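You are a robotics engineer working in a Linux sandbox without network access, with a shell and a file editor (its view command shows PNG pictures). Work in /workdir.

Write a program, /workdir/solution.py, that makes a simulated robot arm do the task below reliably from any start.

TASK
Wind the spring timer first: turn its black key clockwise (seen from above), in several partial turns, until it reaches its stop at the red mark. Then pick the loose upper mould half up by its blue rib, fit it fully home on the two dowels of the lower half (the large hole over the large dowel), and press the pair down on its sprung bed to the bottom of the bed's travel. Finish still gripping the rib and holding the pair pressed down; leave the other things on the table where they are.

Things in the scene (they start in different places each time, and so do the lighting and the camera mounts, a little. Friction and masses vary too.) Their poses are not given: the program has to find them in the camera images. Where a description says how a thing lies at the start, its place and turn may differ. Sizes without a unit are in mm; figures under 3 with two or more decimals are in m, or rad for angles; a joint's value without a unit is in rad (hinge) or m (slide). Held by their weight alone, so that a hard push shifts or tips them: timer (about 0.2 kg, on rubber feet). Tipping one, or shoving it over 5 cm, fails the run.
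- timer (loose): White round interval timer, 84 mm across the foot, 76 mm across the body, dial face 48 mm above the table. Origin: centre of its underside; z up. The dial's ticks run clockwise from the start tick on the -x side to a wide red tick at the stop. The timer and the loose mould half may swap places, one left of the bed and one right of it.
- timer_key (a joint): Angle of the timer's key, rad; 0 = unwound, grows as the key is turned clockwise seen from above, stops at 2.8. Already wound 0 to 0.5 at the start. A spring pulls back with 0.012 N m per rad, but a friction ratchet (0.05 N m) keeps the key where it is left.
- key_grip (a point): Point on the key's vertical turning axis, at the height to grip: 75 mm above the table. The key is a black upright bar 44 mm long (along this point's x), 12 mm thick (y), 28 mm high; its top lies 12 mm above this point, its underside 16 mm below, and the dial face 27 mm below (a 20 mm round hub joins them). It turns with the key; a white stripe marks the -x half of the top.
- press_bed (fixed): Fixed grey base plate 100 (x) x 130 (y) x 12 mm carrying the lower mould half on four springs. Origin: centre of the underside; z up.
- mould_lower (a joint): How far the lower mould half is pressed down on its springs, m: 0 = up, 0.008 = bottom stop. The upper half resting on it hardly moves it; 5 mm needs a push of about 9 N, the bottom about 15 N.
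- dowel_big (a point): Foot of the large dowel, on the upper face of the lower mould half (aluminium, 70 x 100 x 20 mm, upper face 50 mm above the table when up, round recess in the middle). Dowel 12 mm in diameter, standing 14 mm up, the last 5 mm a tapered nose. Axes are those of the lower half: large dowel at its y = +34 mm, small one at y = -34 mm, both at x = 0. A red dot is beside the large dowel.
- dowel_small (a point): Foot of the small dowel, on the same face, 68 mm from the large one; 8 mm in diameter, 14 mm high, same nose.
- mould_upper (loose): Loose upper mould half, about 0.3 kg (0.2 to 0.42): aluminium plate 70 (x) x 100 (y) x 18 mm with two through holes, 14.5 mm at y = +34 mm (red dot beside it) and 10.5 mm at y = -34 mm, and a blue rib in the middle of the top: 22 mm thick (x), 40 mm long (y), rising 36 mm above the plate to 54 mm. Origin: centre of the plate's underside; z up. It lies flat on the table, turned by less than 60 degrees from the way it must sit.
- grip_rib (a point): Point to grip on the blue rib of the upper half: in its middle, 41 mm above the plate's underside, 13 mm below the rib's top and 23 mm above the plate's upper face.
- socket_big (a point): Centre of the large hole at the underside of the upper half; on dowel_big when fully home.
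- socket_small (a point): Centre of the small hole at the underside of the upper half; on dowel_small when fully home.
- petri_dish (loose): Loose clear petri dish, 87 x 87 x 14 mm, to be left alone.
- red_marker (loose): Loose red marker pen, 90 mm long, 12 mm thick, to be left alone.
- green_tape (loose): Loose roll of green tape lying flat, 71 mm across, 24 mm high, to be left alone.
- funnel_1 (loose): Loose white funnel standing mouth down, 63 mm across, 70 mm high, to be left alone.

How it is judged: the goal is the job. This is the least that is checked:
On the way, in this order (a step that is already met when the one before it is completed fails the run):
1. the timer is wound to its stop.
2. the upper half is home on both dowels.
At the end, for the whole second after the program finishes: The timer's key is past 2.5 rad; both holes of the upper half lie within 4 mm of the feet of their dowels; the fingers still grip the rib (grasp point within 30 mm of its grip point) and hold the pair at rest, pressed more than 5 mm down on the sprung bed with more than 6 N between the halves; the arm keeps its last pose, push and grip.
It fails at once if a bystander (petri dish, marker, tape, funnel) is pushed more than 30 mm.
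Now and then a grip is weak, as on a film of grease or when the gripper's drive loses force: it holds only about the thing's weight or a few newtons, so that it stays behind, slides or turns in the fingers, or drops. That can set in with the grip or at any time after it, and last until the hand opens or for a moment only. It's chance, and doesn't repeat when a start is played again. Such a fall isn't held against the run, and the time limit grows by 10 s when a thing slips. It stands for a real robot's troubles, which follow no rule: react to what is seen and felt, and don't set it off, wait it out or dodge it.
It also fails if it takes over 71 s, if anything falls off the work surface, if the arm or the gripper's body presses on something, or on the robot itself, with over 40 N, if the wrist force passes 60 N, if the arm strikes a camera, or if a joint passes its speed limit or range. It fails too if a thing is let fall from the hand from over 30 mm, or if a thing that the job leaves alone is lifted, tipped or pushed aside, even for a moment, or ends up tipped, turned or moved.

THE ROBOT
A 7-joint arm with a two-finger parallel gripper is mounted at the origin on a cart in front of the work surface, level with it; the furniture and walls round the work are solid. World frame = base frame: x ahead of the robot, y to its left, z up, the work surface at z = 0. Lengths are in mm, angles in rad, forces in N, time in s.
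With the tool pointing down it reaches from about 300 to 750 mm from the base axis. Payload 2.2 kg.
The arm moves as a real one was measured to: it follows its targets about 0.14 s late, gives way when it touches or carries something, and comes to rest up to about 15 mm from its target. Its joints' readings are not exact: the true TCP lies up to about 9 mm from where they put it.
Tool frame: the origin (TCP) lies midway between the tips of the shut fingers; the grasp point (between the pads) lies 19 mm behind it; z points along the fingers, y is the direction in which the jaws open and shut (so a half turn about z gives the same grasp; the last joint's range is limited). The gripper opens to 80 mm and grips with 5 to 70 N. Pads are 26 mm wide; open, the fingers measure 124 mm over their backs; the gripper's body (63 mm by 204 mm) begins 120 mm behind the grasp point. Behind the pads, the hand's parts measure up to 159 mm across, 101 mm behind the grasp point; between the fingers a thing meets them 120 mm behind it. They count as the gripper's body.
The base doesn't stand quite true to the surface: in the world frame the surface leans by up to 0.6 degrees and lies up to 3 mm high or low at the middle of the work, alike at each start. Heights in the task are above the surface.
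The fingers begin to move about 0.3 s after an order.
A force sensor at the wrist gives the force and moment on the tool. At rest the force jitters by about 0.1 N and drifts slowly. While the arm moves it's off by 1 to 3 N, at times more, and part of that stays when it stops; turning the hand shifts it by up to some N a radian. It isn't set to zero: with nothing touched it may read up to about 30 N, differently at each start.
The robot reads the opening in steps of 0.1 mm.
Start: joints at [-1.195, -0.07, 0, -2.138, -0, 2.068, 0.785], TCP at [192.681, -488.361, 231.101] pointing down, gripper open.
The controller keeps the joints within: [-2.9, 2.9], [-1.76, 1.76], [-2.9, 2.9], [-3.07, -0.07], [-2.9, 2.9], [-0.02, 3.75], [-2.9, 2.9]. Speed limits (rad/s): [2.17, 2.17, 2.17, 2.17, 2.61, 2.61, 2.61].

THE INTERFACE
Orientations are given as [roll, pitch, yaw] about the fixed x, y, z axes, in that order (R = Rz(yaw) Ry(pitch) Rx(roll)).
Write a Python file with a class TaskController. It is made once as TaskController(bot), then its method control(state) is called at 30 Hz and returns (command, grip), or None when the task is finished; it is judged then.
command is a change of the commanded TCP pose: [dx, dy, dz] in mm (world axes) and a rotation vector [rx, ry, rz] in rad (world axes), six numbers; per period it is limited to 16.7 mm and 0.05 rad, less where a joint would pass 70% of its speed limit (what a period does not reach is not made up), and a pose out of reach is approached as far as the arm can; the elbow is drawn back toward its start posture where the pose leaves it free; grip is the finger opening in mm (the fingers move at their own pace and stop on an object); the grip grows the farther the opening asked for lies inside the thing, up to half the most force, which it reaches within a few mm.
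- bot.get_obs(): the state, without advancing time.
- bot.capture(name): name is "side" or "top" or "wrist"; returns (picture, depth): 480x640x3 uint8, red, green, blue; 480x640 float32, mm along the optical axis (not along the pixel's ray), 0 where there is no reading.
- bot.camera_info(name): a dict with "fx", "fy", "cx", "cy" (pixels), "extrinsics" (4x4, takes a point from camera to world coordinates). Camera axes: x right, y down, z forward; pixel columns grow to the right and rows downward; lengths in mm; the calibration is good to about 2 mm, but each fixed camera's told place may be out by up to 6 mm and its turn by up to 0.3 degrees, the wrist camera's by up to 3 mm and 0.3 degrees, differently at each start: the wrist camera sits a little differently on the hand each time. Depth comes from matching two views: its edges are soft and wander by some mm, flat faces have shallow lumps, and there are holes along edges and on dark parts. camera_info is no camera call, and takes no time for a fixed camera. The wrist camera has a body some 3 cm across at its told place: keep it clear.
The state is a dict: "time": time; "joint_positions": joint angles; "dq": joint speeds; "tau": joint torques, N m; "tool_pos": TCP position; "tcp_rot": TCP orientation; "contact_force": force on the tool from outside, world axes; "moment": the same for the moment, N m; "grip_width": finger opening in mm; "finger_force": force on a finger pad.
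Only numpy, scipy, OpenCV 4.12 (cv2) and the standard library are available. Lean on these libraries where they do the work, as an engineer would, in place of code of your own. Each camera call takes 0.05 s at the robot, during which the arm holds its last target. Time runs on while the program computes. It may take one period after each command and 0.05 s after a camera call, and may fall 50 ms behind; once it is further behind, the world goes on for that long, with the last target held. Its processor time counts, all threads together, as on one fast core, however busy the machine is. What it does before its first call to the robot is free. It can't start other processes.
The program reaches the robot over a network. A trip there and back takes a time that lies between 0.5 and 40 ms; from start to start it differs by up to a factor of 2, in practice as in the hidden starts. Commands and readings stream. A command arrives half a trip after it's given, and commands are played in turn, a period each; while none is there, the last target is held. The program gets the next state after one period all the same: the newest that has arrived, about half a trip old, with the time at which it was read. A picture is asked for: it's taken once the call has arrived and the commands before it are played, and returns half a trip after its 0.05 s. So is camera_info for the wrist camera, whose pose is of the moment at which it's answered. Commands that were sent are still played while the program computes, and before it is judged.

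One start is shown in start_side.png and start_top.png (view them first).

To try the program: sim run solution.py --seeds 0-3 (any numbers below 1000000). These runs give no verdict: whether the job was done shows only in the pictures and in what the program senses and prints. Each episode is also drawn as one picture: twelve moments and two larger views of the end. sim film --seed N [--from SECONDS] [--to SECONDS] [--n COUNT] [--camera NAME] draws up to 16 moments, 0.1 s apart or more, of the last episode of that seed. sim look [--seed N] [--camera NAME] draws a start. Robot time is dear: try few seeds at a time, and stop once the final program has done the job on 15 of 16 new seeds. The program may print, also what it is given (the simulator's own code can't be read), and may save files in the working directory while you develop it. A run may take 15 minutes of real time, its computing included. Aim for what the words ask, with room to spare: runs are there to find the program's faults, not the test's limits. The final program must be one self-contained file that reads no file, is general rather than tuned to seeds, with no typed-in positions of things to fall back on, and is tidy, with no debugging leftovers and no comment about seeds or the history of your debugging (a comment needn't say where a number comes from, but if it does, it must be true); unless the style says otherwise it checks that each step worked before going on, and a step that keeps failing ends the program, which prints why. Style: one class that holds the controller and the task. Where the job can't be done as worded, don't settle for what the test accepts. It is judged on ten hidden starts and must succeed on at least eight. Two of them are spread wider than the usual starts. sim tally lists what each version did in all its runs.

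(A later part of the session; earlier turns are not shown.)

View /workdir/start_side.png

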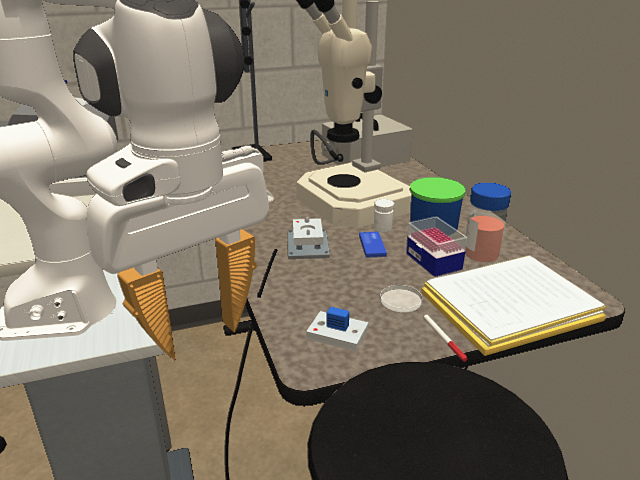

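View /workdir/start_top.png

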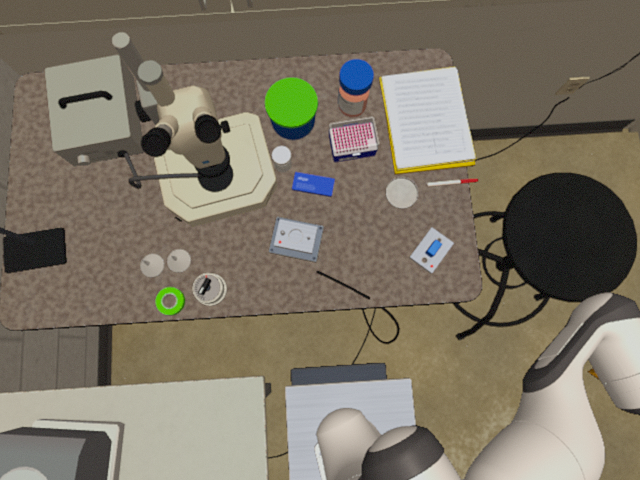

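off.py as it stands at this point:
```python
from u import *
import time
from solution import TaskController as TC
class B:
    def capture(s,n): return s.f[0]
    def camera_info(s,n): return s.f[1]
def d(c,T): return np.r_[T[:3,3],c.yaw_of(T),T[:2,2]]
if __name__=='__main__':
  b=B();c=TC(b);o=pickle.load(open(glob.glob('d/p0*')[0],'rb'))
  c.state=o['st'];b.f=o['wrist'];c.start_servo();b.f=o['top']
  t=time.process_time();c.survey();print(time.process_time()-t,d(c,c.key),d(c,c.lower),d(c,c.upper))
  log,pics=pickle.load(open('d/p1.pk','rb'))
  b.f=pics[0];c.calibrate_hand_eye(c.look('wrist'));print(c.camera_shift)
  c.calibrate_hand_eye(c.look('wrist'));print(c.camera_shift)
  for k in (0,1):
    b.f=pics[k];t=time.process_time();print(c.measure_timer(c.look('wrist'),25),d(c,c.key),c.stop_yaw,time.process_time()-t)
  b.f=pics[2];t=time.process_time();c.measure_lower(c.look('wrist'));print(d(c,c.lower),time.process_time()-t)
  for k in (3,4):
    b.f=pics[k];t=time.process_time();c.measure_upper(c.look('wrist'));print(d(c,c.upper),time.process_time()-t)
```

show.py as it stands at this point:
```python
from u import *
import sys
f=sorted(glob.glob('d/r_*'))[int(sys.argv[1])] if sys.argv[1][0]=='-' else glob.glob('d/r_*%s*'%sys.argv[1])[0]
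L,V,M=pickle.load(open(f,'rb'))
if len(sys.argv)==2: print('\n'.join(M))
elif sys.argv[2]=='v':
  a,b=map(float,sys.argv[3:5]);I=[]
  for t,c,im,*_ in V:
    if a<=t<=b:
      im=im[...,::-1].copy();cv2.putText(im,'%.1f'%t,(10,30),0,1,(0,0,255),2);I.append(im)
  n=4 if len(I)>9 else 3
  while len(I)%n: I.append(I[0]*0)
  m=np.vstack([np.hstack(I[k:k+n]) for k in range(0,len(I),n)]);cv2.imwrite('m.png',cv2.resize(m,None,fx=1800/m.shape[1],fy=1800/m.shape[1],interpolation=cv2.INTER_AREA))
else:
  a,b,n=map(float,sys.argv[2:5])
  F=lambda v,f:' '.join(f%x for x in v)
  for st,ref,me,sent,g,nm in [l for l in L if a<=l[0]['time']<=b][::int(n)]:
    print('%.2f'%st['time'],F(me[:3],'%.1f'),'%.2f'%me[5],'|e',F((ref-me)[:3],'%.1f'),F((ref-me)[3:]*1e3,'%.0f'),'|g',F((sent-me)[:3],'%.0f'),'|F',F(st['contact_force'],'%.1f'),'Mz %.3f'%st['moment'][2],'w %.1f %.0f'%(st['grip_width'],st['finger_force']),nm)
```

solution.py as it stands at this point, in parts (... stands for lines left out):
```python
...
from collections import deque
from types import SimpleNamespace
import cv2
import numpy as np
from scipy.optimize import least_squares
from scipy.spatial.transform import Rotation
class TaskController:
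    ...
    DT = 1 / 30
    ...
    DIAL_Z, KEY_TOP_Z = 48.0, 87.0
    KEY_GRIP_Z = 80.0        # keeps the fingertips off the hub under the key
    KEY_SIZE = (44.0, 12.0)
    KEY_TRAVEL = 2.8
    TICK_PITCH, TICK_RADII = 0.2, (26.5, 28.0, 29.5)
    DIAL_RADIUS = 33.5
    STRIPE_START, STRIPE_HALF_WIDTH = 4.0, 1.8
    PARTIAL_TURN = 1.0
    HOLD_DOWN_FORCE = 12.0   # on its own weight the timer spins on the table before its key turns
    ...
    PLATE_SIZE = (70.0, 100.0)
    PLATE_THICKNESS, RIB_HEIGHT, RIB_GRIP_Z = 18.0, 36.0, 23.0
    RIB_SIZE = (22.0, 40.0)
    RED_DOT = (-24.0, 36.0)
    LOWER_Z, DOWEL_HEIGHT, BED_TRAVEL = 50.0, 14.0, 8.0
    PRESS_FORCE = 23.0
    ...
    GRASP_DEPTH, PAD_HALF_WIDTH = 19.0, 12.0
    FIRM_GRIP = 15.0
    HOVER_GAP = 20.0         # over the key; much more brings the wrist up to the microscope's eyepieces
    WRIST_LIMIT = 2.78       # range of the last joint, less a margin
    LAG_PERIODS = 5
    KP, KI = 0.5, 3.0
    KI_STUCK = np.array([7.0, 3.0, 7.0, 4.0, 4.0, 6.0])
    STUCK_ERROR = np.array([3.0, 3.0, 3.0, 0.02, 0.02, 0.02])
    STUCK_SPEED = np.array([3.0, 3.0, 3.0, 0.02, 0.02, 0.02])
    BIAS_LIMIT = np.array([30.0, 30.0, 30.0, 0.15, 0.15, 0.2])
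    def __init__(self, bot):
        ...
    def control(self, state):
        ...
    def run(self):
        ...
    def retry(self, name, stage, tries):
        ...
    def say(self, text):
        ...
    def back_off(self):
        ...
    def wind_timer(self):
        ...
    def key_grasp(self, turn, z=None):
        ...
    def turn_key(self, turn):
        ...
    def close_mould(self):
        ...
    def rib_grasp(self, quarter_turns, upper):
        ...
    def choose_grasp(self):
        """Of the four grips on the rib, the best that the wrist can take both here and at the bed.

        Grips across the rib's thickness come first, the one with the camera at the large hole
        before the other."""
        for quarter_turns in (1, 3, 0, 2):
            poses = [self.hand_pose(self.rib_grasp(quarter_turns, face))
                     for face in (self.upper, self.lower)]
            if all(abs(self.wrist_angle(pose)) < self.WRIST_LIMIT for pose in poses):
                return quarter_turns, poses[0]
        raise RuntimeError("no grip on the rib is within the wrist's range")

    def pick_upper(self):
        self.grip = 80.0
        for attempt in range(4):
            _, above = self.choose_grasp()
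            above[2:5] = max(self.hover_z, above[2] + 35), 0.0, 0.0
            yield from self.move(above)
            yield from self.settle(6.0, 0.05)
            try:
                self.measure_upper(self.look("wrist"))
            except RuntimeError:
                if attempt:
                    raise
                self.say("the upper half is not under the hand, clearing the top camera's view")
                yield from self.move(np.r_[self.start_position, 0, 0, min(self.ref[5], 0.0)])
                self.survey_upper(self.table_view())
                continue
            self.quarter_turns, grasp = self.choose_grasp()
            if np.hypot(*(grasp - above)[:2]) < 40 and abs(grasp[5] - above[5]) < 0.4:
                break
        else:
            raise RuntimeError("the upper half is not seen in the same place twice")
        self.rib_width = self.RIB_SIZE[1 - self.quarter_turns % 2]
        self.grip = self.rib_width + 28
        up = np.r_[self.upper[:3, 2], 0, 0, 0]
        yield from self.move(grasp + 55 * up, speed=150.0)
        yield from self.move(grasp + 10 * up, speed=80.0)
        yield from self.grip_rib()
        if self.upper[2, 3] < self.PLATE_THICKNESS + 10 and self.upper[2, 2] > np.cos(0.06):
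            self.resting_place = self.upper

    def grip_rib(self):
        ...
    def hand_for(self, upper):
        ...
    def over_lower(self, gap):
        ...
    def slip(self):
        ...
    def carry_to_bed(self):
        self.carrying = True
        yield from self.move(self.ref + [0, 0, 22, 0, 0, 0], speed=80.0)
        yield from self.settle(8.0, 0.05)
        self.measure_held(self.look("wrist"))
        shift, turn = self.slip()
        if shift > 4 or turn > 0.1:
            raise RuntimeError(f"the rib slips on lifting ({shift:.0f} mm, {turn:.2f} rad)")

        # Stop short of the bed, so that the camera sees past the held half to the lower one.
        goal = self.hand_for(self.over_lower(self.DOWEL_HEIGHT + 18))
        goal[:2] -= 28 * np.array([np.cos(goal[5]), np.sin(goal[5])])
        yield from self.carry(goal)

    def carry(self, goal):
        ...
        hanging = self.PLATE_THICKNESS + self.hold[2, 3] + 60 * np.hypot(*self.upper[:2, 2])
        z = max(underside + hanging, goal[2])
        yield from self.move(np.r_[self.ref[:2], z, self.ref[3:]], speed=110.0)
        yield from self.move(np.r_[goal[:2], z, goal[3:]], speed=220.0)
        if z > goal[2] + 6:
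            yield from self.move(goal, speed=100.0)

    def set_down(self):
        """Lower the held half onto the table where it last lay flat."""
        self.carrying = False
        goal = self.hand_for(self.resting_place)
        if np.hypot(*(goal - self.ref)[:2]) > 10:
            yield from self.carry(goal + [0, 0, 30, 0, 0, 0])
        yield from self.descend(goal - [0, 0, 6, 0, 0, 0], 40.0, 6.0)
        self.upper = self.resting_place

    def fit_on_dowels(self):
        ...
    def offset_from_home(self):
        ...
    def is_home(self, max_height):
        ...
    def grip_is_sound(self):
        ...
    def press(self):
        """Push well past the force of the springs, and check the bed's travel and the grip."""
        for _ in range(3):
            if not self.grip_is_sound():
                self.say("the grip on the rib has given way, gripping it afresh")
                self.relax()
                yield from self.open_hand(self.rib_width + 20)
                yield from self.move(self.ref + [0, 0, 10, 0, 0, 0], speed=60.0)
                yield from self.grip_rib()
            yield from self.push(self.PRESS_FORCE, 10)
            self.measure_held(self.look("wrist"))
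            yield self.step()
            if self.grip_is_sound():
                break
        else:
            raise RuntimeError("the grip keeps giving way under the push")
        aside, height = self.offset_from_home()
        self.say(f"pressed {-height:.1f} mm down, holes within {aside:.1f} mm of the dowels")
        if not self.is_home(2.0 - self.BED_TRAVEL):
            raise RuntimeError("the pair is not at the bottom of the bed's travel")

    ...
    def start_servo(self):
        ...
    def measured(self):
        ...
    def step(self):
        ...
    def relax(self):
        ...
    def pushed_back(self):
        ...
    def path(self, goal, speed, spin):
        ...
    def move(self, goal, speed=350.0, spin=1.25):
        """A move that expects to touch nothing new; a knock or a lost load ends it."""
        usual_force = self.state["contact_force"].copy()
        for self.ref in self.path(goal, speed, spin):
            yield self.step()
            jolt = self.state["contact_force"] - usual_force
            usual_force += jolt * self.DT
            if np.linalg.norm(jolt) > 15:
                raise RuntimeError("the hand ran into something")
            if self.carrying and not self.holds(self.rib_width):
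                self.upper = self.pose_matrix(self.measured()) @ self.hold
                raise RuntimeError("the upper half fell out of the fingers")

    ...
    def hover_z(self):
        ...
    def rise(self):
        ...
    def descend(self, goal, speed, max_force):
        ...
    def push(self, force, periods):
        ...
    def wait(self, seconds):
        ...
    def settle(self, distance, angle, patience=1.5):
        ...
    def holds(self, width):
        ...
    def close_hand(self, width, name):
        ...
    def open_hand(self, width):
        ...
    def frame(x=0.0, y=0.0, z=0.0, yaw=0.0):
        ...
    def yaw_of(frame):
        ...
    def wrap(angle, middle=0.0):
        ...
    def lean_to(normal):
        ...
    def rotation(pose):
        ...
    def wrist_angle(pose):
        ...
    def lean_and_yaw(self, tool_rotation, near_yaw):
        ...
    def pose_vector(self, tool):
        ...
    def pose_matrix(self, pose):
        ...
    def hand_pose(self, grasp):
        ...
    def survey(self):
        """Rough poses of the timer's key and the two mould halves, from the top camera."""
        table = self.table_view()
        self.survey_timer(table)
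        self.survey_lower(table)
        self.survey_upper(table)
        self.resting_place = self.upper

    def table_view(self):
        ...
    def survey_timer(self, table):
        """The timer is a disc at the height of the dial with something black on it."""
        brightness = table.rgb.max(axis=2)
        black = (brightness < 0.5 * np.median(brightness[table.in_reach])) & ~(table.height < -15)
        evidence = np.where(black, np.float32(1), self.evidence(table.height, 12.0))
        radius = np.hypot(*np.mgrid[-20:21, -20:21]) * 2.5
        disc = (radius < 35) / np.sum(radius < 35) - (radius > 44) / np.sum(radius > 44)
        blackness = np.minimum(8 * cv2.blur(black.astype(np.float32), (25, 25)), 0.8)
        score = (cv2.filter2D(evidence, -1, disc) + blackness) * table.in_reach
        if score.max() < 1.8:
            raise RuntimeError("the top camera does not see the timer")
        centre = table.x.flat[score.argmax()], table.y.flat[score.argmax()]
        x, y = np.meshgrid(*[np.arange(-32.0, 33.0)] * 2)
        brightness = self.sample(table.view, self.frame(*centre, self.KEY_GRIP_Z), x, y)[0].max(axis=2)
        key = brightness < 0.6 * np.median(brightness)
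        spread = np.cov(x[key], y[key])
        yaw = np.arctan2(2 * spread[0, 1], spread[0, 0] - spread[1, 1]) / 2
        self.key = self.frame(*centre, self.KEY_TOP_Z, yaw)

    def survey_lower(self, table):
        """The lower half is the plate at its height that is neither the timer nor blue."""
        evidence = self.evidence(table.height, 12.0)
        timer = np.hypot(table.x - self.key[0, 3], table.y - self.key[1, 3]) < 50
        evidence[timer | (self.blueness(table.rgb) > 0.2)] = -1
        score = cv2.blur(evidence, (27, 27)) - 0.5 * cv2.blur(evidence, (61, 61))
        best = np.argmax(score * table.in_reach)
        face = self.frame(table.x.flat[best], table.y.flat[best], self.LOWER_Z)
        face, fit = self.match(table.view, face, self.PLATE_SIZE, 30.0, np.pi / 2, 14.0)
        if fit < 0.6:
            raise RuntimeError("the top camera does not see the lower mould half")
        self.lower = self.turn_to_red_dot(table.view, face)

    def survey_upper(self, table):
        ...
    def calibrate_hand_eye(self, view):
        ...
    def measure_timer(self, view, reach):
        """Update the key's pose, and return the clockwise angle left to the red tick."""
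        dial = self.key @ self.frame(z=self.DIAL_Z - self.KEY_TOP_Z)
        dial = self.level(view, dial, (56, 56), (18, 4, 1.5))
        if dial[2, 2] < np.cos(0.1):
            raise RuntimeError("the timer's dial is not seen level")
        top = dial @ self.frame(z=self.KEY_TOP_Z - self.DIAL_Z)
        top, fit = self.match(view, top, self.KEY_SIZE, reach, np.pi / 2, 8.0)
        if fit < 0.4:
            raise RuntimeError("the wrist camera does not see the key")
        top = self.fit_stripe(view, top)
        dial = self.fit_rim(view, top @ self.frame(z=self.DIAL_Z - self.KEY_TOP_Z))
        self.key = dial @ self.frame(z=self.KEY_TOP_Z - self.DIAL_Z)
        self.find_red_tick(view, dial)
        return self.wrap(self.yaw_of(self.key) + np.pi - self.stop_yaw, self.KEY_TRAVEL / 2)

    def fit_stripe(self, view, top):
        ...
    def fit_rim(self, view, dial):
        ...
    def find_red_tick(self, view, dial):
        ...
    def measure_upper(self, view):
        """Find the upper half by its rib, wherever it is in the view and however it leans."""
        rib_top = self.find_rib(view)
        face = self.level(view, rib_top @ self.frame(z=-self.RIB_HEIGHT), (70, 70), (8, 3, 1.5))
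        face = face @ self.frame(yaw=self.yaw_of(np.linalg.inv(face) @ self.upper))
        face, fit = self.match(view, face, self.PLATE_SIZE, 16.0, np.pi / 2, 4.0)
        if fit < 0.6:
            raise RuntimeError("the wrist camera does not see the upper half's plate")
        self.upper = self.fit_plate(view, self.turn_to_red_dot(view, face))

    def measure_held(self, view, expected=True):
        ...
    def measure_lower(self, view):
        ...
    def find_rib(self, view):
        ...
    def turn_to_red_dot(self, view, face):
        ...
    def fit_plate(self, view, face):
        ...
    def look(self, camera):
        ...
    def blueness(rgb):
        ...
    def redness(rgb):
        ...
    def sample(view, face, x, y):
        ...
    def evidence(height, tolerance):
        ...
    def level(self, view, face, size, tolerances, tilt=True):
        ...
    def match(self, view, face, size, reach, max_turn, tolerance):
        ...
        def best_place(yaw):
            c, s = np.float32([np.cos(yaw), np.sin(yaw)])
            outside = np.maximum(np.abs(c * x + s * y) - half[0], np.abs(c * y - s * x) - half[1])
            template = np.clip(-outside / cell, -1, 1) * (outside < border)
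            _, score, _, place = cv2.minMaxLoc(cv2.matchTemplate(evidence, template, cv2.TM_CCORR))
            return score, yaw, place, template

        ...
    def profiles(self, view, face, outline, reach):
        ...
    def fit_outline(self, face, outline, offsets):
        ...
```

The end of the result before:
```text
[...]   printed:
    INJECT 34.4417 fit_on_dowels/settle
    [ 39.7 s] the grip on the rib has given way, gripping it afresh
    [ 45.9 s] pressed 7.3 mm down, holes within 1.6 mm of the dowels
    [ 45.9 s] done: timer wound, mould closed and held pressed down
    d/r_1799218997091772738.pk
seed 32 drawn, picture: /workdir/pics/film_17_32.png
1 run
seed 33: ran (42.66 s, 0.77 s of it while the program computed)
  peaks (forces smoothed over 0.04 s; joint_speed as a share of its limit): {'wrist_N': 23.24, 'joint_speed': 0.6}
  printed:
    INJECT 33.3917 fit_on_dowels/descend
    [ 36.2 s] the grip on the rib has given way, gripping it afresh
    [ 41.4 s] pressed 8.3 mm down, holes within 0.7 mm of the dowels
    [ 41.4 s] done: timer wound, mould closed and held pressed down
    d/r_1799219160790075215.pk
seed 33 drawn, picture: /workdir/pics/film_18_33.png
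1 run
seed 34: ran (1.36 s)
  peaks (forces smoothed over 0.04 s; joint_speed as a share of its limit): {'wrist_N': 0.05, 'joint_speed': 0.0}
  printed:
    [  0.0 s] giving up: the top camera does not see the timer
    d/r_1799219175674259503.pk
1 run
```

```bash
cd /workdir; cat > top.py <<'E'
from off import *
from types import SimpleNamespace as N
import sys
def tops():
  seen=set()
  for f in sorted(glob.glob('d/r_*')):
    L,V,M=pickle.load(open(f,'rb'));t,n,im,dp,pose,lens,_=V[0]
    k=round(lens[0,0],3)
    if k in seen: continue
    seen.add(k);yield f,im,dp,pose,lens,M
if __name__=='__main__':
  I=[]
  for f,im,dp,pose,lens,M in tops():
    c=TC(None);c.look=lambda n:N(rgb=im.astype('f'),depth=dp,pose=pose.copy(),lens=lens)
    table=c.table_view();self=c
    brightness = table.rgb.max(axis=2)
    black = (brightness < 0.5 * np.median(brightness[table.in_reach])) & ~(table.height < -15)
    evidence = np.where(black, np.float32(1), self.evidence(table.height, 12.0))
    radius = np.hypot(*np.mgrid[-20:21, -20:21]) * 2.5
    disc = (radius < 35) / np.sum(radius < 35) - (radius > 44) / np.sum(radius > 44)
    blackness = np.minimum(8 * cv2.blur(black.astype(np.float32), (25, 25)), 0.8)
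    a=cv2.filter2D(evidence, -1, disc);score = (a + blackness) * table.in_reach
    k=score.argmax();p=table.x.flat[k],table.y.flat[k];far=np.hypot(table.x-p[0],table.y-p[1])>70;k2=(score*far).argmax()
    print(f[-9:],p[0],p[1],'%.2f %.2f | %.2f %.2f'%(a.flat[k],blackness.flat[k],a.flat[k2],blackness.flat[k2]),table.x.flat[k2],table.y.flat[k2],np.median(brightness[table.in_reach]))
    r,cc=np.unravel_index(k,score.shape);sl=np.s_[r-25:r+25,max(cc-25,0):max(cc-25,0)+50]
    h=col(np.nan_to_num(table.height,nan=-99),-60,50);h[np.isnan(table.height)]=0
    I.append(cv2.resize(np.vstack([table.rgb[sl][...,::-1].astype(np.uint8),h[sl]]),None,fx=4,fy=4,interpolation=0))
  while len(I)%8:I.append(I[0]*0)
  cv2.imwrite('m.png',np.vstack([np.hstack(I[k:k+8]) for k in range(0,len(I),8)]))
E
python3 top.py
```

View /workdir/m.png

```text
566189.pk 492.5 -202.5 1.65 0.80 | 1.58 0.00 522.5 50.0 137.24414
```

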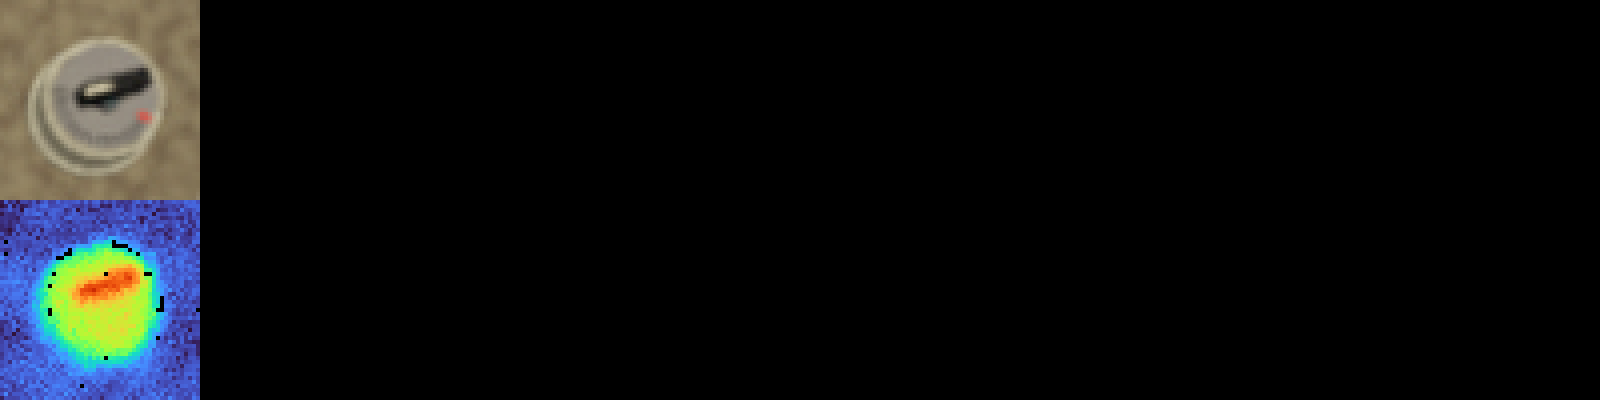

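```bash
cd /workdir; sed -i 's/k=round(lens\[0,0\],3)/k=round(pose[0,3],3)/' top.py; python3 top.py
```

View /workdir/m.png

```text
566189.pk 492.5 -202.5 1.65 0.80 | 1.58 0.00 522.5 50.0 137.24414
412645.pk 407.5 -140.0 1.71 0.73 | 1.47 0.00 517.5 20.0 127.99707
799473.pk 537.5 -207.5 1.57 0.38 | 1.53 0.00 520.0 -80.0 132.07129
545617.pk 510.0 205.0 1.70 0.80 | 1.50 0.00 492.5 -82.5 136.42188
986539.pk 412.5 -250.0 1.67 0.80 | 1.48 0.00 520.0 10.0 149.09375
537775.pk 505.0 287.5 1.70 0.80 | 1.48 0.00 552.5 -70.0 138.46875
036415.pk 417.5 300.0 1.67 0.44 | 1.56 0.00 552.5 32.5 128.44727
715564.pk 487.5 222.5 1.62 0.80 | 1.53 0.00 540.0 -22.5 133.96875
849848.pk 482.5 292.5 1.60 0.80 | 1.51 0.00 540.0 -132.5 125.546875
523143.pk 572.5 -100.0 1.52 0.80 | 1.55 0.00 510.0 35.0 133.64941
260346.pk 472.5 -295.0 1.49 0.80 | 1.42 0.00 495.0 -42.5 137.24219
399719.pk 497.5 -262.5 1.57 0.09 | 1.59 0.00 467.5 -137.5 122.8125
772738.pk 417.5 337.5 1.63 0.80 | 1.58 0.00 540.0 105.0 123.41406
075215.pk 490.0 -250.0 1.74 0.80 | 0.67 0.80 397.5 -372.5 130.41406
259503.pk 492.5 247.5 1.63 0.06 | 1.53 0.00 467.5 17.5 133.83984
```

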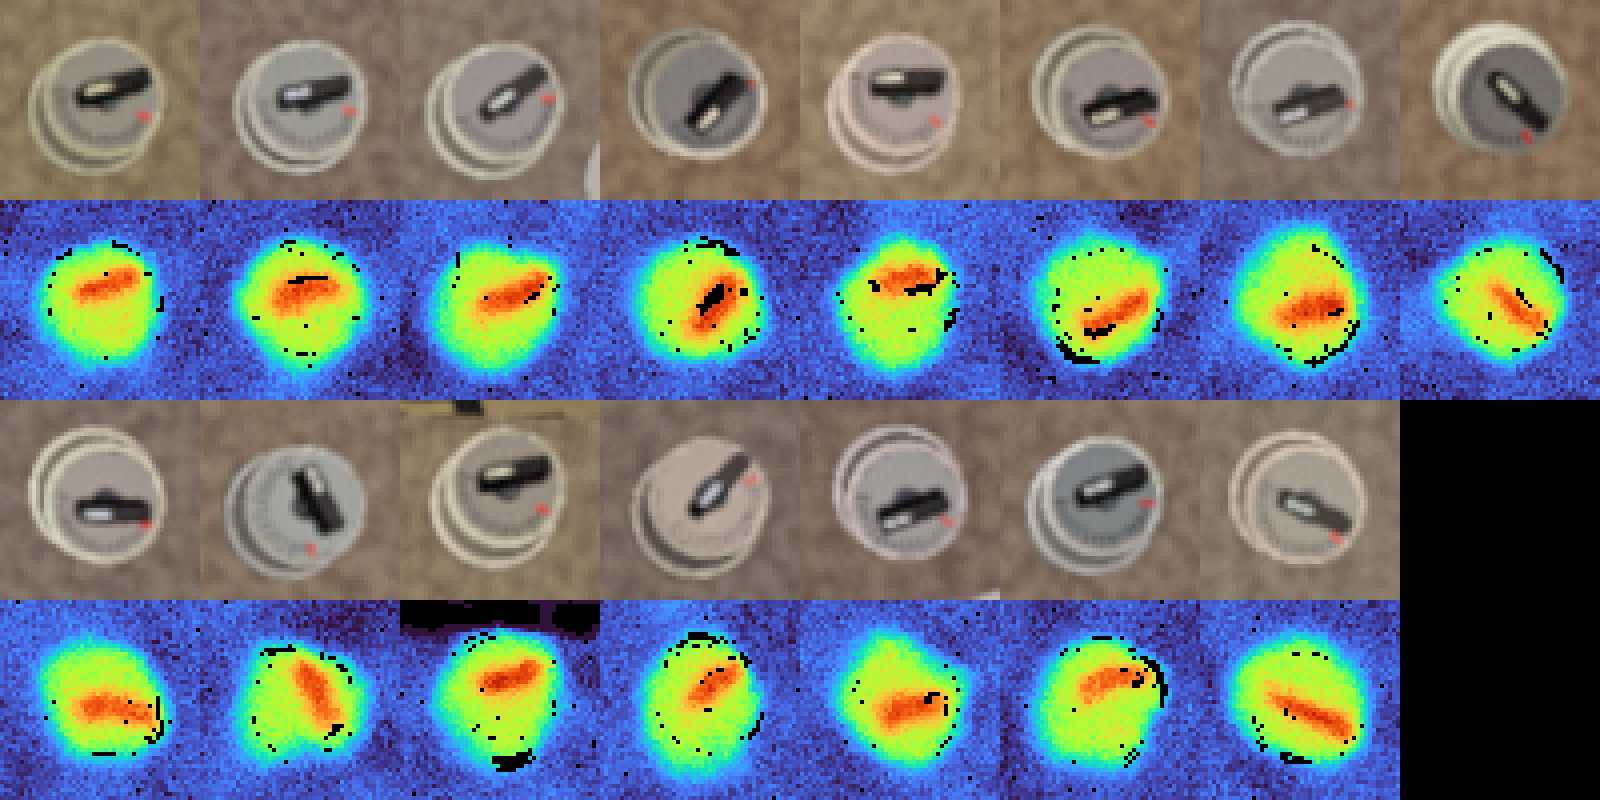

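```bash
cd /workdir; python3 - <<'E'
s=open('solution.py').read()
def B(a,b,new):
    global s
    i=s.index(a);j=s.index(b,i);s=s[:i]+new+s[j:]
B('        """The timer is a disc','        if score.max()','''        """The timer is a disc at the height of the dial, with the key standing out of it."""
        evidence = self.evidence(table.height - 16, 30.0) - (table.height > 55)
        radius = np.hypot(*np.mgrid[-22:23, -22:23]) * 2.5
        disc = (radius < 35) / np.sum(radius < 35) - (radius > 46) / np.sum(radius > 46)
        raised = cv2.blur((table.height > 14).astype(np.float32), (21, 21))
        score = (cv2.filter2D(evidence, -1, disc) + np.minimum(5 * raised, 0.7)) * table.in_reach
''')
s=s.replace("if score.max() < 1.8:","if score.max() < 1.6:")
s=s.replace("        key = brightness < 0.6 * np.median(brightness)\n","        key = (brightness < np.percentile(brightness, [2, 50]).mean()) & (np.hypot(x, y) < 28)\n")
s=s.replace("""        spread = np.cov(x[key], y[key])
""","""        spread = np.cov(x[key], y[key])
""")
open('solution.py','w').write(s)
E
cat > top2.py <<'E'
from top import *
import re,inspect,textwrap
src=textwrap.dedent(inspect.getsource(TC.survey_timer))+"    return score\n"; exec(src); 
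src=textwrap.dedent(inspect.getsource(TC.survey_lower))+"    return score*table.in_reach,fit\n"; exec(src)
src=textwrap.dedent(inspect.getsource(TC.survey_upper))+"    return [round(float(p[1]),2) for p in plates], stats[1:,4][stats[1:,4]>10]\n"; exec(src)
def two(t,score):
    k=score.argmax();p=t.x.flat[k],t.y.flat[k];far=np.hypot(t.x-p[0],t.y-p[1])>70;k2=(score*far).argmax()
    return '%.2f/%.2f(%d,%d)'%(score.flat[k],score.flat[k2],t.x.flat[k2],t.y.flat[k2])
for f,im,dp,pose,lens,M in tops():
    c=TC(None);c.look=lambda n:N(rgb=im.astype('f'),depth=dp,pose=pose.copy(),lens=lens)
    t=c.table_view();a=survey_timer(c,t);b,fit=survey_lower(c,t);u=survey_upper(c,t)
    e=[]
    for nm,T,per in((' key ',c.key,2),(' lower ',c.lower,1),(' upper ',c.upper,1)):
        m=[m for m in M if nm in m and 'SAY' not in m]
        if m:
            v=np.array(re.search(r'\[(.*)\]',m[0]).group(1).split(),float);e.append('%4.0f %4.0f %5.2f'%(*(v[:2]-T[:2,3]),c.wrap((v[3]-c.yaw_of(T))*per)/per))
    print(f[-9:-3],two(t,a),two(t,b),'%.2f'%fit,u,' | '.join(e))
E
python3 top2.py
```

```text
566189 2.51/1.69(522,37) 1.17/0.64(642,212) 0.90 ([0.49], array([125], dtype=int32))    6  -17  0.12
412645 2.58/1.63(520,27) 1.04/0.50(635,220) 0.88 ([0.75], array([134], dtype=int32))    4  -12  0.12 |    4  -13 -0.01 |    6   -8 -0.08
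799473 2.51/1.63(520,-75) 1.07/0.67(655,212) 0.81 ([0.73], array([111], dtype=int32))   -5  -11  0.03 |   -5  -11 -0.01 |   -2   -9  0.03
545617 2.55/1.60(492,-77) 1.09/0.57(640,210) 0.82 ([0.72], array([153], dtype=int32))   14   -6 -0.15 |   12   -5 -0.07 |    8   -4  0.05
986539 2.48/1.61(525,15) 1.10/0.62(647,210) 0.81 ([0.57], array([113], dtype=int32))    1  -13  0.20 |    1  -11  0.01 |    3   -6  0.04
537775 2.54/1.59(555,-67) 1.11/0.67(650,210) 0.79 ([0.79], array([130], dtype=int32))    8   -8 -0.21 |    5  -16  0.01 |    3  -13 -0.01
036415 2.59/1.69(552,30) 1.08/0.71(650,212) 0.85 ([0.84], array([126], dtype=int32))   -0  -11 -0.20 |   -2  -13  0.00 |   -0  -13  0.01
715564 2.44/1.63(537,-7) 1.10/0.63(607,377) 0.81 ([0.73], array([98], dtype=int32))   11   -1  0.06 |    8   -1 -0.00 |    7   -2  0.03
849848 2.48/1.68(540,-142) 1.12/0.59(642,210) 0.86 ([0.38], array([105], dtype=int32))    8    1 -0.14 |    6   -3  0.00 |    2   -9 -0.04
523143 2.40/1.69(510,45) 1.16/0.61(652,210) 0.85 ([0.71], array([117], dtype=int32))    4  -11  0.18 |    9  -15 -0.04 |    4  -14 -0.01
260346 2.29/1.60(602,375) 1.07/0.55(647,205) 0.86 ([0.69], array([104], dtype=int32))    4  -21  0.17 |   10  -11  0.05 |   12   -3 -0.03
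399719 2.51/1.76(467,-127) 1.13/0.62(650,217) 0.83 ([0.78], array([124], dtype=int32)) 
772738 2.50/1.65(542,90) 1.12/0.62(647,220) 0.88 ([0.71], array([121], dtype=int32))    7  -13 -0.19 |    7  -17  0.01 |    7  -22 -0.15
075215 2.56/1.65(555,60) 1.10/0.61(607,345) 0.91 ([0.76], array([127], dtype=int32))    5  -11  0.11 |    7   -6  0.07 |    9   -3 -0.04
259503 2.58/1.67(467,22) 1.16/0.66(645,202) 0.73 ([0.66], array([137], dtype=int32))
```

```bash
cd /workdir; sed -i 's/if score.max() < 1.6:/if score.max() < 1.9:/' solution.py; python3 - <<'E'
s=open('solution.py').read()
s=s.replace('''        if fit < 0.6:
            raise RuntimeError("the top camera''','''        if fit < 0.4:
            raise RuntimeError("the top camera''')
open('solution.py','w').write(s)
s=open('wrap.txt').read()
s=s.replace("    def say(s,t):","""    def match(s,v,f,size,*a):
        r=super().match(v,f,size,*a); s.M.append('      fit %s %s %.2f'%(size[0],a[0],r[1])); return r
    def calibrate_hand_eye(s,v):
        super().calibrate_hand_eye(v); s.M.append('      shift %s'%s.camera_shift)
    def say(s,t):""")
open('wrap.txt','w').write(s)
E
python3 show.py 772738 | tail -14
cat > inj.sh <<'E'
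cat solution.py wrap.txt > inj$1.py; sed -e "s/COND/$2/" -e "s/DUR/$3/" -e "s/WID/$4/" inj.txt >> inj$1.py; sim run inj$1.py --seeds $1 | grep -v "key is"
E
sh inj.sh 31 "'carry\/' in nm and dist<170" 0.4 34
sh inj.sh 34 "'press' in nm" 9 21.8
sh inj.sh 35 "'fit_on' in nm" 0.4 34
```

```text
 24.6 upper  [ 562.749 -149.751   20.368   -1.866   -0.014    0.002]
 26.5 upper  [ 562.916 -148.592   20.649   -1.862   -0.015    0.002]
 29.1 hold   [-0.629 -0.055  3.815  1.571  0.002 -0.002] home 276.4 -46.8
 31.0 hold   [-0.627 -0.07   3.83   1.573  0.004  0.001] home 275.7 -24.8
 35.1 hold   [ 7.201 -0.489 27.031  1.55   0.22   0.006] home 27.4 21.6
 35.1 lower  [549.054  75.507  52.25    0.155   0.      0.   ]
 36.4 hold   [ 1.151 -0.148 27.489  1.564  0.39   0.003] home 6.8 36.8
 39.7 hold   [ 0.92  -0.158 27.347  1.56   0.398 -0.004] home 0.7 -3.3
 39.7 SAY the grip on the rib has given way, gripping it afresh
 41.1 upper  [548.076  74.854  69.627   0.155  -0.01    0.006]
 44.4 hold   [ 3.247 -0.073  3.242  1.572 -0.012 -0.004] home 1.4 0.7
 45.8 hold   [ 3.317 -0.139  2.644  1.571 -0.006 -0.002] home 1.6 -7.3
 45.9 SAY pressed 7.3 mm down, holes within 1.6 mm of the dowels
 45.9 SAY done: timer wound, mould closed and held pressed down
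seed 31: ran (49.43 s, 1.03 s of it while the program computed)
  peaks (forces smoothed over 0.04 s; joint_speed as a share of its limit): {'wrist_N': 21.44, 'joint_speed': 0.65}
  printed:
    INJECT 29.975 carry_to_bed/carry/move
    [ 30.4 s] closing the mould: the upper half fell out of the fingers
    [ 48.1 s] pressed 8.0 mm down, holes within 0.8 mm of the dowels
    [ 48.1 s] done: timer wound, mould closed and held pressed down
    d/r_1799219354385497856.pk
seed 31 drawn, picture: /workdir/pics/film_20_31.png
1 run
seed 34: ran (48.91 s, 1.09 s of it while the program computed)
  peaks (forces smoothed over 0.04 s; joint_speed as a share of its limit): {'wrist_N': 23.22, 'joint_speed': 0.44}
  printed:
    INJECT 41.6 press/push
    [ 42.9 s] the grip on the rib has given way, gripping it afresh
    [ 47.6 s] pressed 8.1 mm down, holes within 0.7 mm of the dowels
    [ 47.6 s] done: timer wound, mould closed and held pressed down
    d/r_1799219421947217074.pk
seed 34 drawn, picture: /workdir/pics/film_21_34.png
1 run
seed 35: ran (50.57 s, 1.38 s of it while the program computed)
  peaks (forces smoothed over 0.04 s; joint_speed as a share of its limit): {'wrist_N': 19.67, 'joint_speed': 0.59}
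  printed:
    INJECT 33.7167 fit_on_dowels/settle
    [ 34.2 s] closing the mould: the upper half fell out of the fingers
    [ 49.3 s] pressed 7.4 mm down, holes within 0.8 mm of the dowels
    [ 49.3 s] done: timer wound, mould closed and held pressed down
    d/r_1799219497710362350.pk
seed 35 drawn, picture: /workdir/pics/film_22_35.png
1 run
```

```bash
cd /workdir; for k in 385497856 947217074 710362350; do python3 show.py $k | grep -v "key"; echo; done; python3 show.py 710362350 v 33 50
```

View /workdir/m.png

```text
      fit 70.0 30.0 0.83
      fit 70.0 10.0 0.78
      shift [-2. -3.  0.]
      fit 44.0 36.0 0.82
      fit 44.0 12.0 0.82
      fit 44.0 12.0 0.84
      fit 44.0 12.0 0.81
      fit 44.0 12.0 0.82
      fit 70.0 16.0 0.90
 22.9 upper  [498.634 122.655  20.199  -1.927  -0.015   0.007]
      fit 70.0 16.0 0.91
 24.9 upper  [498.324 124.1    20.22   -1.926  -0.015   0.004]
      fit 70.0 16.0 0.84
 26.7 hold   [-0.497 -0.291  4.215  1.569  0.005  0.002] home 312.2 -47.4
      fit 70.0 16.0 0.85
 27.8 hold   [-0.507 -0.261  4.378  1.571  0.002 -0.002] home 311.9 -25.4
 30.4 SAY closing the mould: the upper half fell out of the fingers
      fit 70.0 16.0 0.84
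 32.7 upper  [484.328  -0.314  19.219  -0.652  -0.016   0.007]
      fit 70.0 16.0 0.89
 34.5 upper  [484.018   0.673  19.525  -0.651  -0.021   0.008]
      fit 70.0 16.0 0.89
 36.4 upper  [484.213   1.641  19.701  -0.651  -0.019   0.008]
      fit 70.0 16.0 0.84
 38.2 hold   [ 1.432 -0.381  4.935  1.572  0.002 -0.   ] home 150.4 -48.2
      fit 70.0 16.0 0.86
 39.4 hold   [ 1.363 -0.336  5.061  1.573  0.002 -0.003] home 150.0 -27.1
      fit 70.0 16.0 0.86
 42.5 hold   [ 1.43  -0.348  5.118  1.573 -0.003 -0.   ] home 27.2 34.5
      fit 70.0 26.0 0.78
 42.5 lower  [ 467.552 -138.931   51.033   -0.046    0.       0.   ]
      fit 70.0 16.0 0.81
 43.7 hold   [ 1.478 -0.328  4.923  1.572  0.005 -0.   ] home 1.9 33.0
      fit 70.0 16.0 0.85
 47.0 hold   [ 1.251 -0.15   4.997  1.571  0.013 -0.012] home 0.9 -2.3
      fit 70.0 16.0 0.85
 48.0 hold   [ 1.206 -0.072  4.781  1.574  0.011 -0.017] home 0.8 -8.0
 48.1 SAY pressed 8.0 mm down, holes within 0.8 mm of the dowels
 48.1 SAY done: timer wound, mould closed and held pressed down

      fit 70.0 30.0 0.73
      fit 70.0 10.0 0.66
      shift [1.375 0.5   0.   ]
      fit 44.0 36.0 0.81
      fit 44.0 12.0 0.81
      fit 44.0 12.0 0.80
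      fit 44.0 12.0 0.85
      fit 44.0 12.0 0.78
      fit 70.0 16.0 0.86
 26.0 upper  [ 548.444 -190.949   21.524   -2.76    -0.013    0.008]
      fit 70.0 16.0 0.90
 27.9 upper  [ 548.572 -189.342   21.025   -2.761   -0.015    0.005]
      fit 70.0 16.0 0.87
 30.5 hold   [-0.385 -0.014  4.419  1.57   0.003 -0.003] home 299.5 -46.7
      fit 70.0 16.0 0.84
 32.4 hold   [-0.395 -0.018  4.478  1.57   0.003 -0.002] home 298.7 -24.8
      fit 70.0 16.0 0.83
 37.0 hold   [-0.399 -0.182  4.456  1.57   0.001 -0.002] home 29.0 34.9
      fit 70.0 26.0 0.78
 37.0 lower  [473.349  28.519  52.016   0.12    0.      0.   ]
      fit 70.0 16.0 0.84
 38.3 hold   [-0.406 -0.194  4.402  1.571  0.004 -0.002] home 1.5 31.2
      fit 70.0 16.0 0.85
 41.6 hold   [-0.409 -0.015  4.211  1.57   0.013 -0.009] home 0.8 -2.2
      fit 70.0 16.0 0.85
 42.7 hold   [ 0.012 -0.056 -2.726  1.574  0.011 -0.018] home 0.8 -7.9
 42.9 SAY the grip on the rib has given way, gripping it afresh
      fit 70.0 16.0 0.87
 44.1 upper  [473.982  28.981  66.297   0.115  -0.019   0.005]
      fit 70.0 16.0 0.83
 46.0 hold   [-0.182 -0.281  0.582  1.569 -0.004  0.003] home 0.9 0.2
      fit 70.0 16.0 0.84
 47.4 hold   [-0.22  -0.326  0.193  1.566 -0.003  0.004] home 0.7 -8.1
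 47.6 SAY pressed 8.1 mm down, holes within 0.7 mm of the dowels
 47.6 SAY done: timer wound, mould closed and held pressed down

      fit 70.0 30.0 0.85
      fit 70.0 10.0 0.65
      shift [ 0.375 -1.     0.   ]
      fit 44.0 36.0 0.80
      fit 44.0 12.0 0.81
      fit 44.0 12.0 0.86
      fit 44.0 12.0 0.83
      fit 44.0 12.0 0.89
      fit 70.0 16.0 0.88
 25.2 upper  [ 402.798 -235.896   16.233   -1.491   -0.015   -0.001]
      fit 70.0 16.0 0.90
 27.1 upper  [ 402.845 -236.24    16.173   -1.493   -0.013    0.002]
      fit 70.0 16.0 0.85
 29.0 hold   [ 0.501 -0.066  5.264  1.574  0.004  0.003] home 229.3 -51.7
      fit 70.0 16.0 0.84
 30.3 hold   [ 0.55  -0.138  5.412  1.575  0.001  0.002] home 229.1 -30.2
      fit 70.0 16.0 0.84
 33.9 hold   [ 0.693 -0.235  5.413  1.578  0.001  0.002] home 28.9 33.4
      fit 70.0 26.0 0.77
 33.9 lower  [553.38  -97.242  49.96    0.403   0.      0.   ]
 34.2 SAY closing the mould: the upper half fell out of the fingers
      fit 70.0 16.0 0.83
 36.4 upper  [ 566.163 -112.037   79.394    0.319   -0.079    0.221]
      fit 70.0 16.0 0.89
 38.4 upper  [ 566.335 -110.374   79.86     0.32    -0.082    0.221]
      fit 70.0 16.0 0.84
 40.2 hold   [ 0.448 -0.346  3.707  1.572 -0.002  0.008] home 24.6 20.5
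      fit 70.0 16.0 0.83
 41.6 hold   [ 0.454 -0.302  3.811  1.566 -0.008  0.004] home 25.2 40.7
      fit 70.0 16.0 0.83
 43.5 hold   [ 0.406 -0.319  3.797  1.568 -0.003  0.007] home 27.7 30.6
      fit 70.0 26.0 0.76
 43.5 lower  [553.405 -96.493  49.98    0.401   0.      0.   ]
      fit 70.0 16.0 0.81
 44.8 hold   [ 0.37  -0.317  3.877  1.569 -0.008  0.006] home 2.4 33.0
      fit 70.0 16.0 0.85
 48.1 hold   [ 0.318 -0.159  3.631  1.57   0.006 -0.003] home 0.9 -2.2
      fit 70.0 16.0 0.85
 49.1 hold   [ 0.361 -0.128  3.442  1.569  0.005 -0.004] home 0.8 -7.4
 49.3 SAY pressed 7.4 mm down, holes within 0.8 mm of the dowels
 49.3 SAY done: timer wound, mould closed and held pressed down
```

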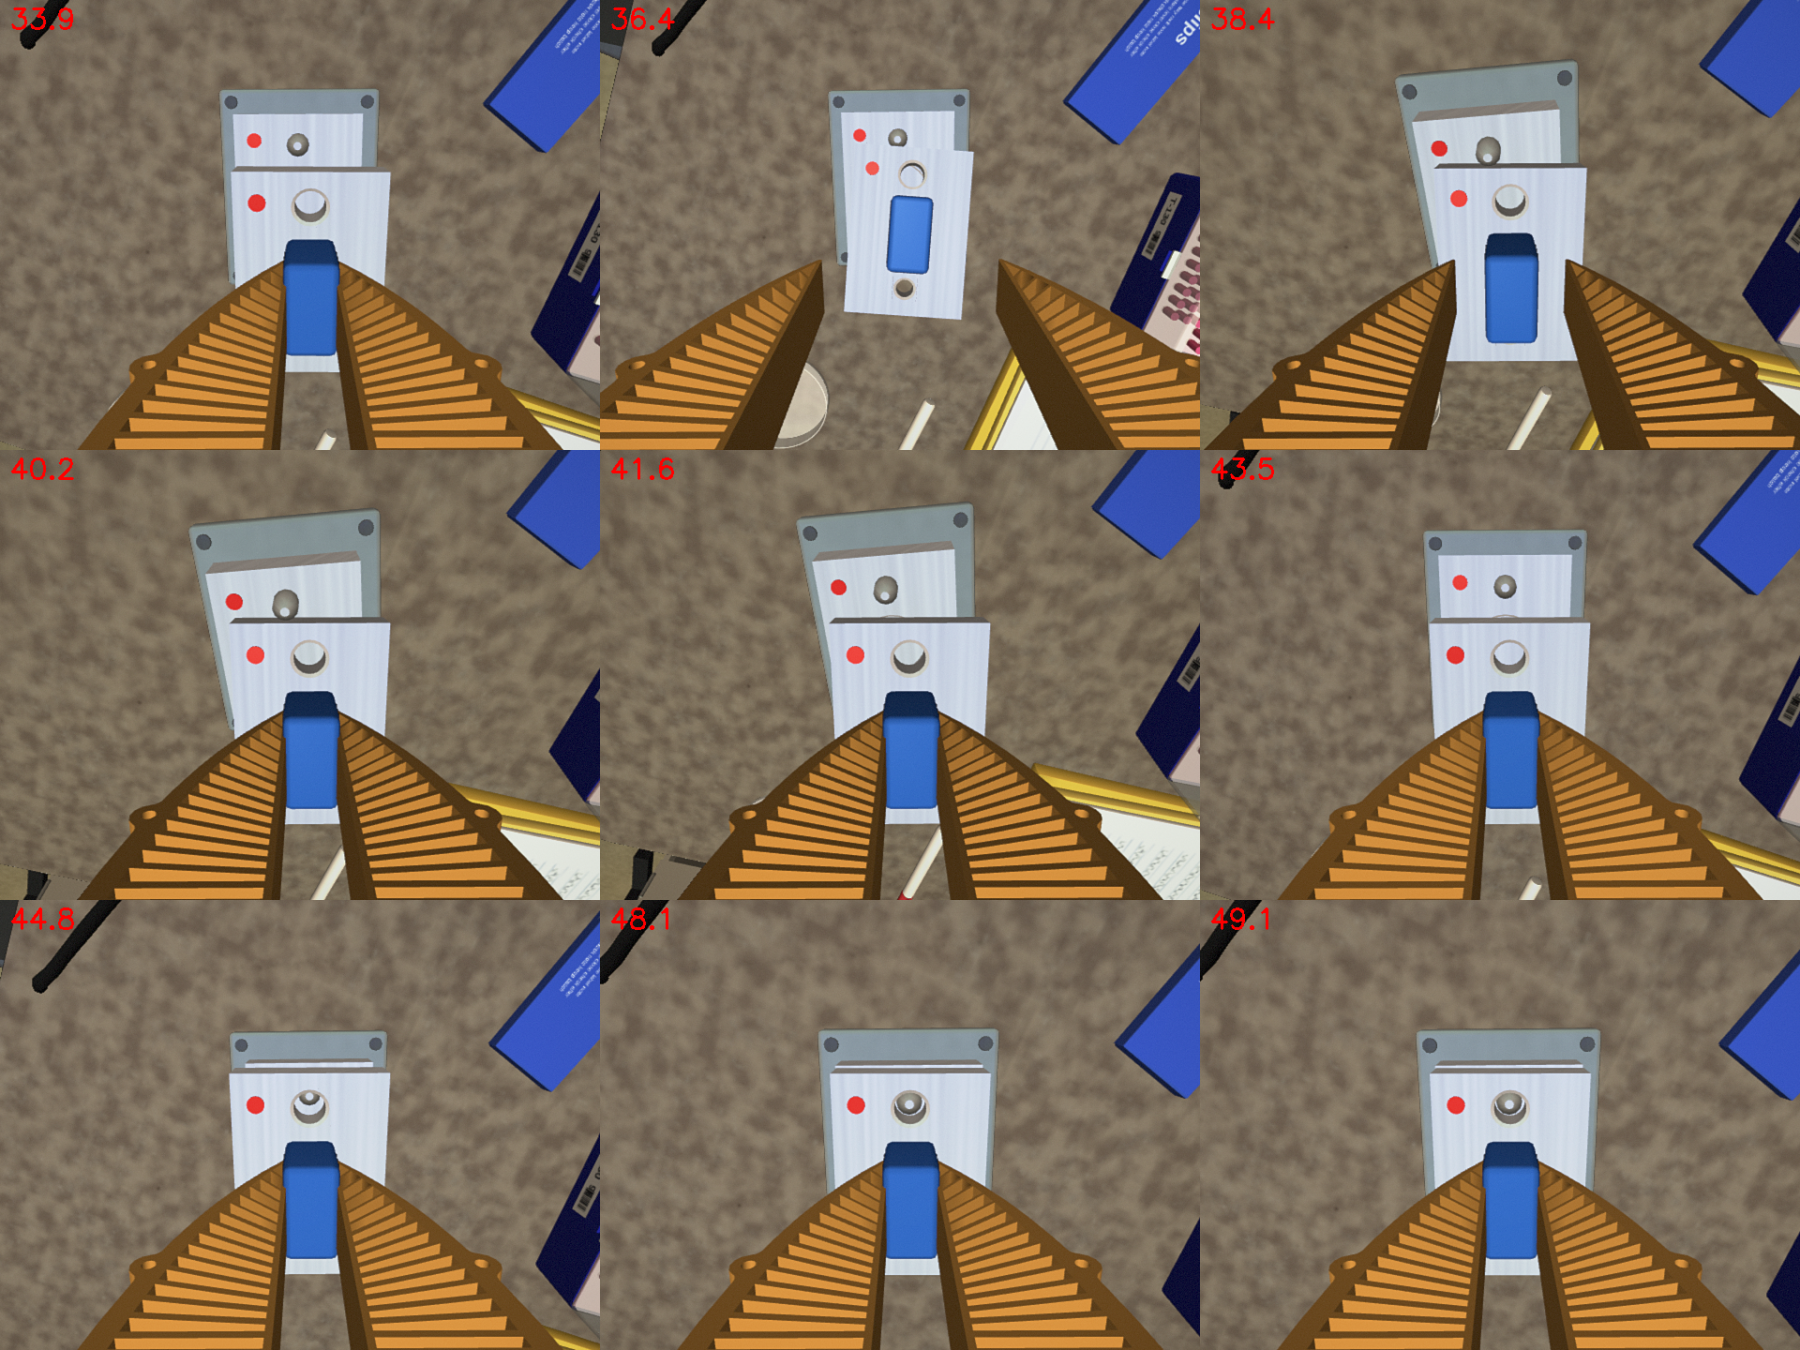

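```bash
cd /workdir; python3 - <<'E'
s=open('solution.py').read()
def R(a,b):
    global s
    assert s.count(a)==1,a
    s=s.replace(a,b)
R('''                self.upper = self.pose_matrix(self.measured()) @ self.hold
''','''                self.upper = self.landing_place()
''')
R('''    def set_down(self):''','''    def landing_place(self):
        """Where to look first for a half that has just fallen: flat, straight below the hand."""
        held = self.pose_matrix(self.measured()) @ self.hold
        on_bed = np.linalg.norm(held[:2, 3] - self.lower[:2, 3]) < 70
        z = self.PLATE_THICKNESS + on_bed * (self.LOWER_Z + self.DOWEL_HEIGHT)
        return self.frame(*held[:2, 3], z, self.yaw_of(held))

    def set_down(self):''')
R('''({shift:.0f} mm, {turn:.2f} rad)")

        # Stop''','''({shift:.0f} mm, {turn:.2f} rad)")
        if self.state["finger_force"] < self.FIRM_GRIP:
            raise RuntimeError("the fingers have lost their force on the rib")

        # Stop''')
R("self.ref + [0, 0, 10, 0, 0, 0], speed=60.0","self.ref + [0, 0, 18, 0, 0, 0], speed=60.0")
open('solution.py','w').write(s)
E
mk(){ cat solution.py wrap.txt | sed "$2" > alt$1.py; sim run alt$1.py --seeds $1 | grep -v -e "key is" -e drawn; }
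mk 32 's/in (1, 3, 0, 2)/in (3,)/'
mk 13 's/in (1, 3, 0, 2)/in (0, 2)/'
mk 36 's/^        self.resting_place = self.upper$/        self.resting_place = self.upper; self.upper = self.frame(420, self.key[1, 3], 18)/'
sh inj.sh 37 "'carry\/' in nm and dist<125" 0.4 34
```

```text
seed 32: ran (70.43 s, 1.38 s of it while the program computed)
  peaks (forces smoothed over 0.04 s; joint_speed as a share of its limit): {'wrist_N': 17.03, 'joint_speed': 0.67}
  printed:
    [ 38.9 s] the holes missed the dowels, lifting off
    [ 44.5 s] the holes missed the dowels, lifting off
    [ 50.4 s] the holes missed the dowels, lifting off
    [ 51.8 s] closing the mould: the upper half does not go onto the dowels
    d/r_1799219647541049536.pk
1 run
seed 13: ran (70.33 s, 1.59 s of it while the program computed)
  peaks (forces smoothed over 0.04 s; joint_speed as a share of its limit): {'wrist_N': 14.76, 'joint_speed': 0.71}
  printed:
    [ 35.6 s] the holes missed the dowels, lifting off
    [ 41.5 s] the holes missed the dowels, lifting off
    [ 47.6 s] the holes missed the dowels, lifting off
    [ 49.0 s] closing the mould: the upper half does not go onto the dowels
    d/r_1799219764387330211.pk
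1 run
seed 36: ran (46.19 s, 0.95 s of it while the program computed)
  peaks (forces smoothed over 0.04 s; joint_speed as a share of its limit): {'wrist_N': 20.53, 'joint_speed': 0.59}
  printed:
    [ 23.6 s] the upper half is not under the hand, clearing the top camera's view
    [ 44.9 s] pressed 7.5 mm down, holes within 0.9 mm of the dowels
    [ 44.9 s] done: timer wound, mould closed and held pressed down
    d/r_1799219825794724521.pk
1 run
seed 37: ran (49.18 s, 1.11 s of it while the program computed)
  peaks (forces smoothed over 0.04 s; joint_speed as a share of its limit): {'wrist_N': 19.91, 'joint_speed': 0.44}
  printed:
    INJECT 32.3167 carry_to_bed/carry/move
    [ 32.8 s] closing the mould: the upper half fell out of the fingers
    [ 47.9 s] pressed 8.3 mm down, holes within 0.9 mm of the dowels
    [ 47.9 s] done: timer wound, mould closed and held pressed down
    d/r_1799219897226094200.pk
seed 37 drawn, picture: /workdir/pics/film_26_37.png
1 run
```

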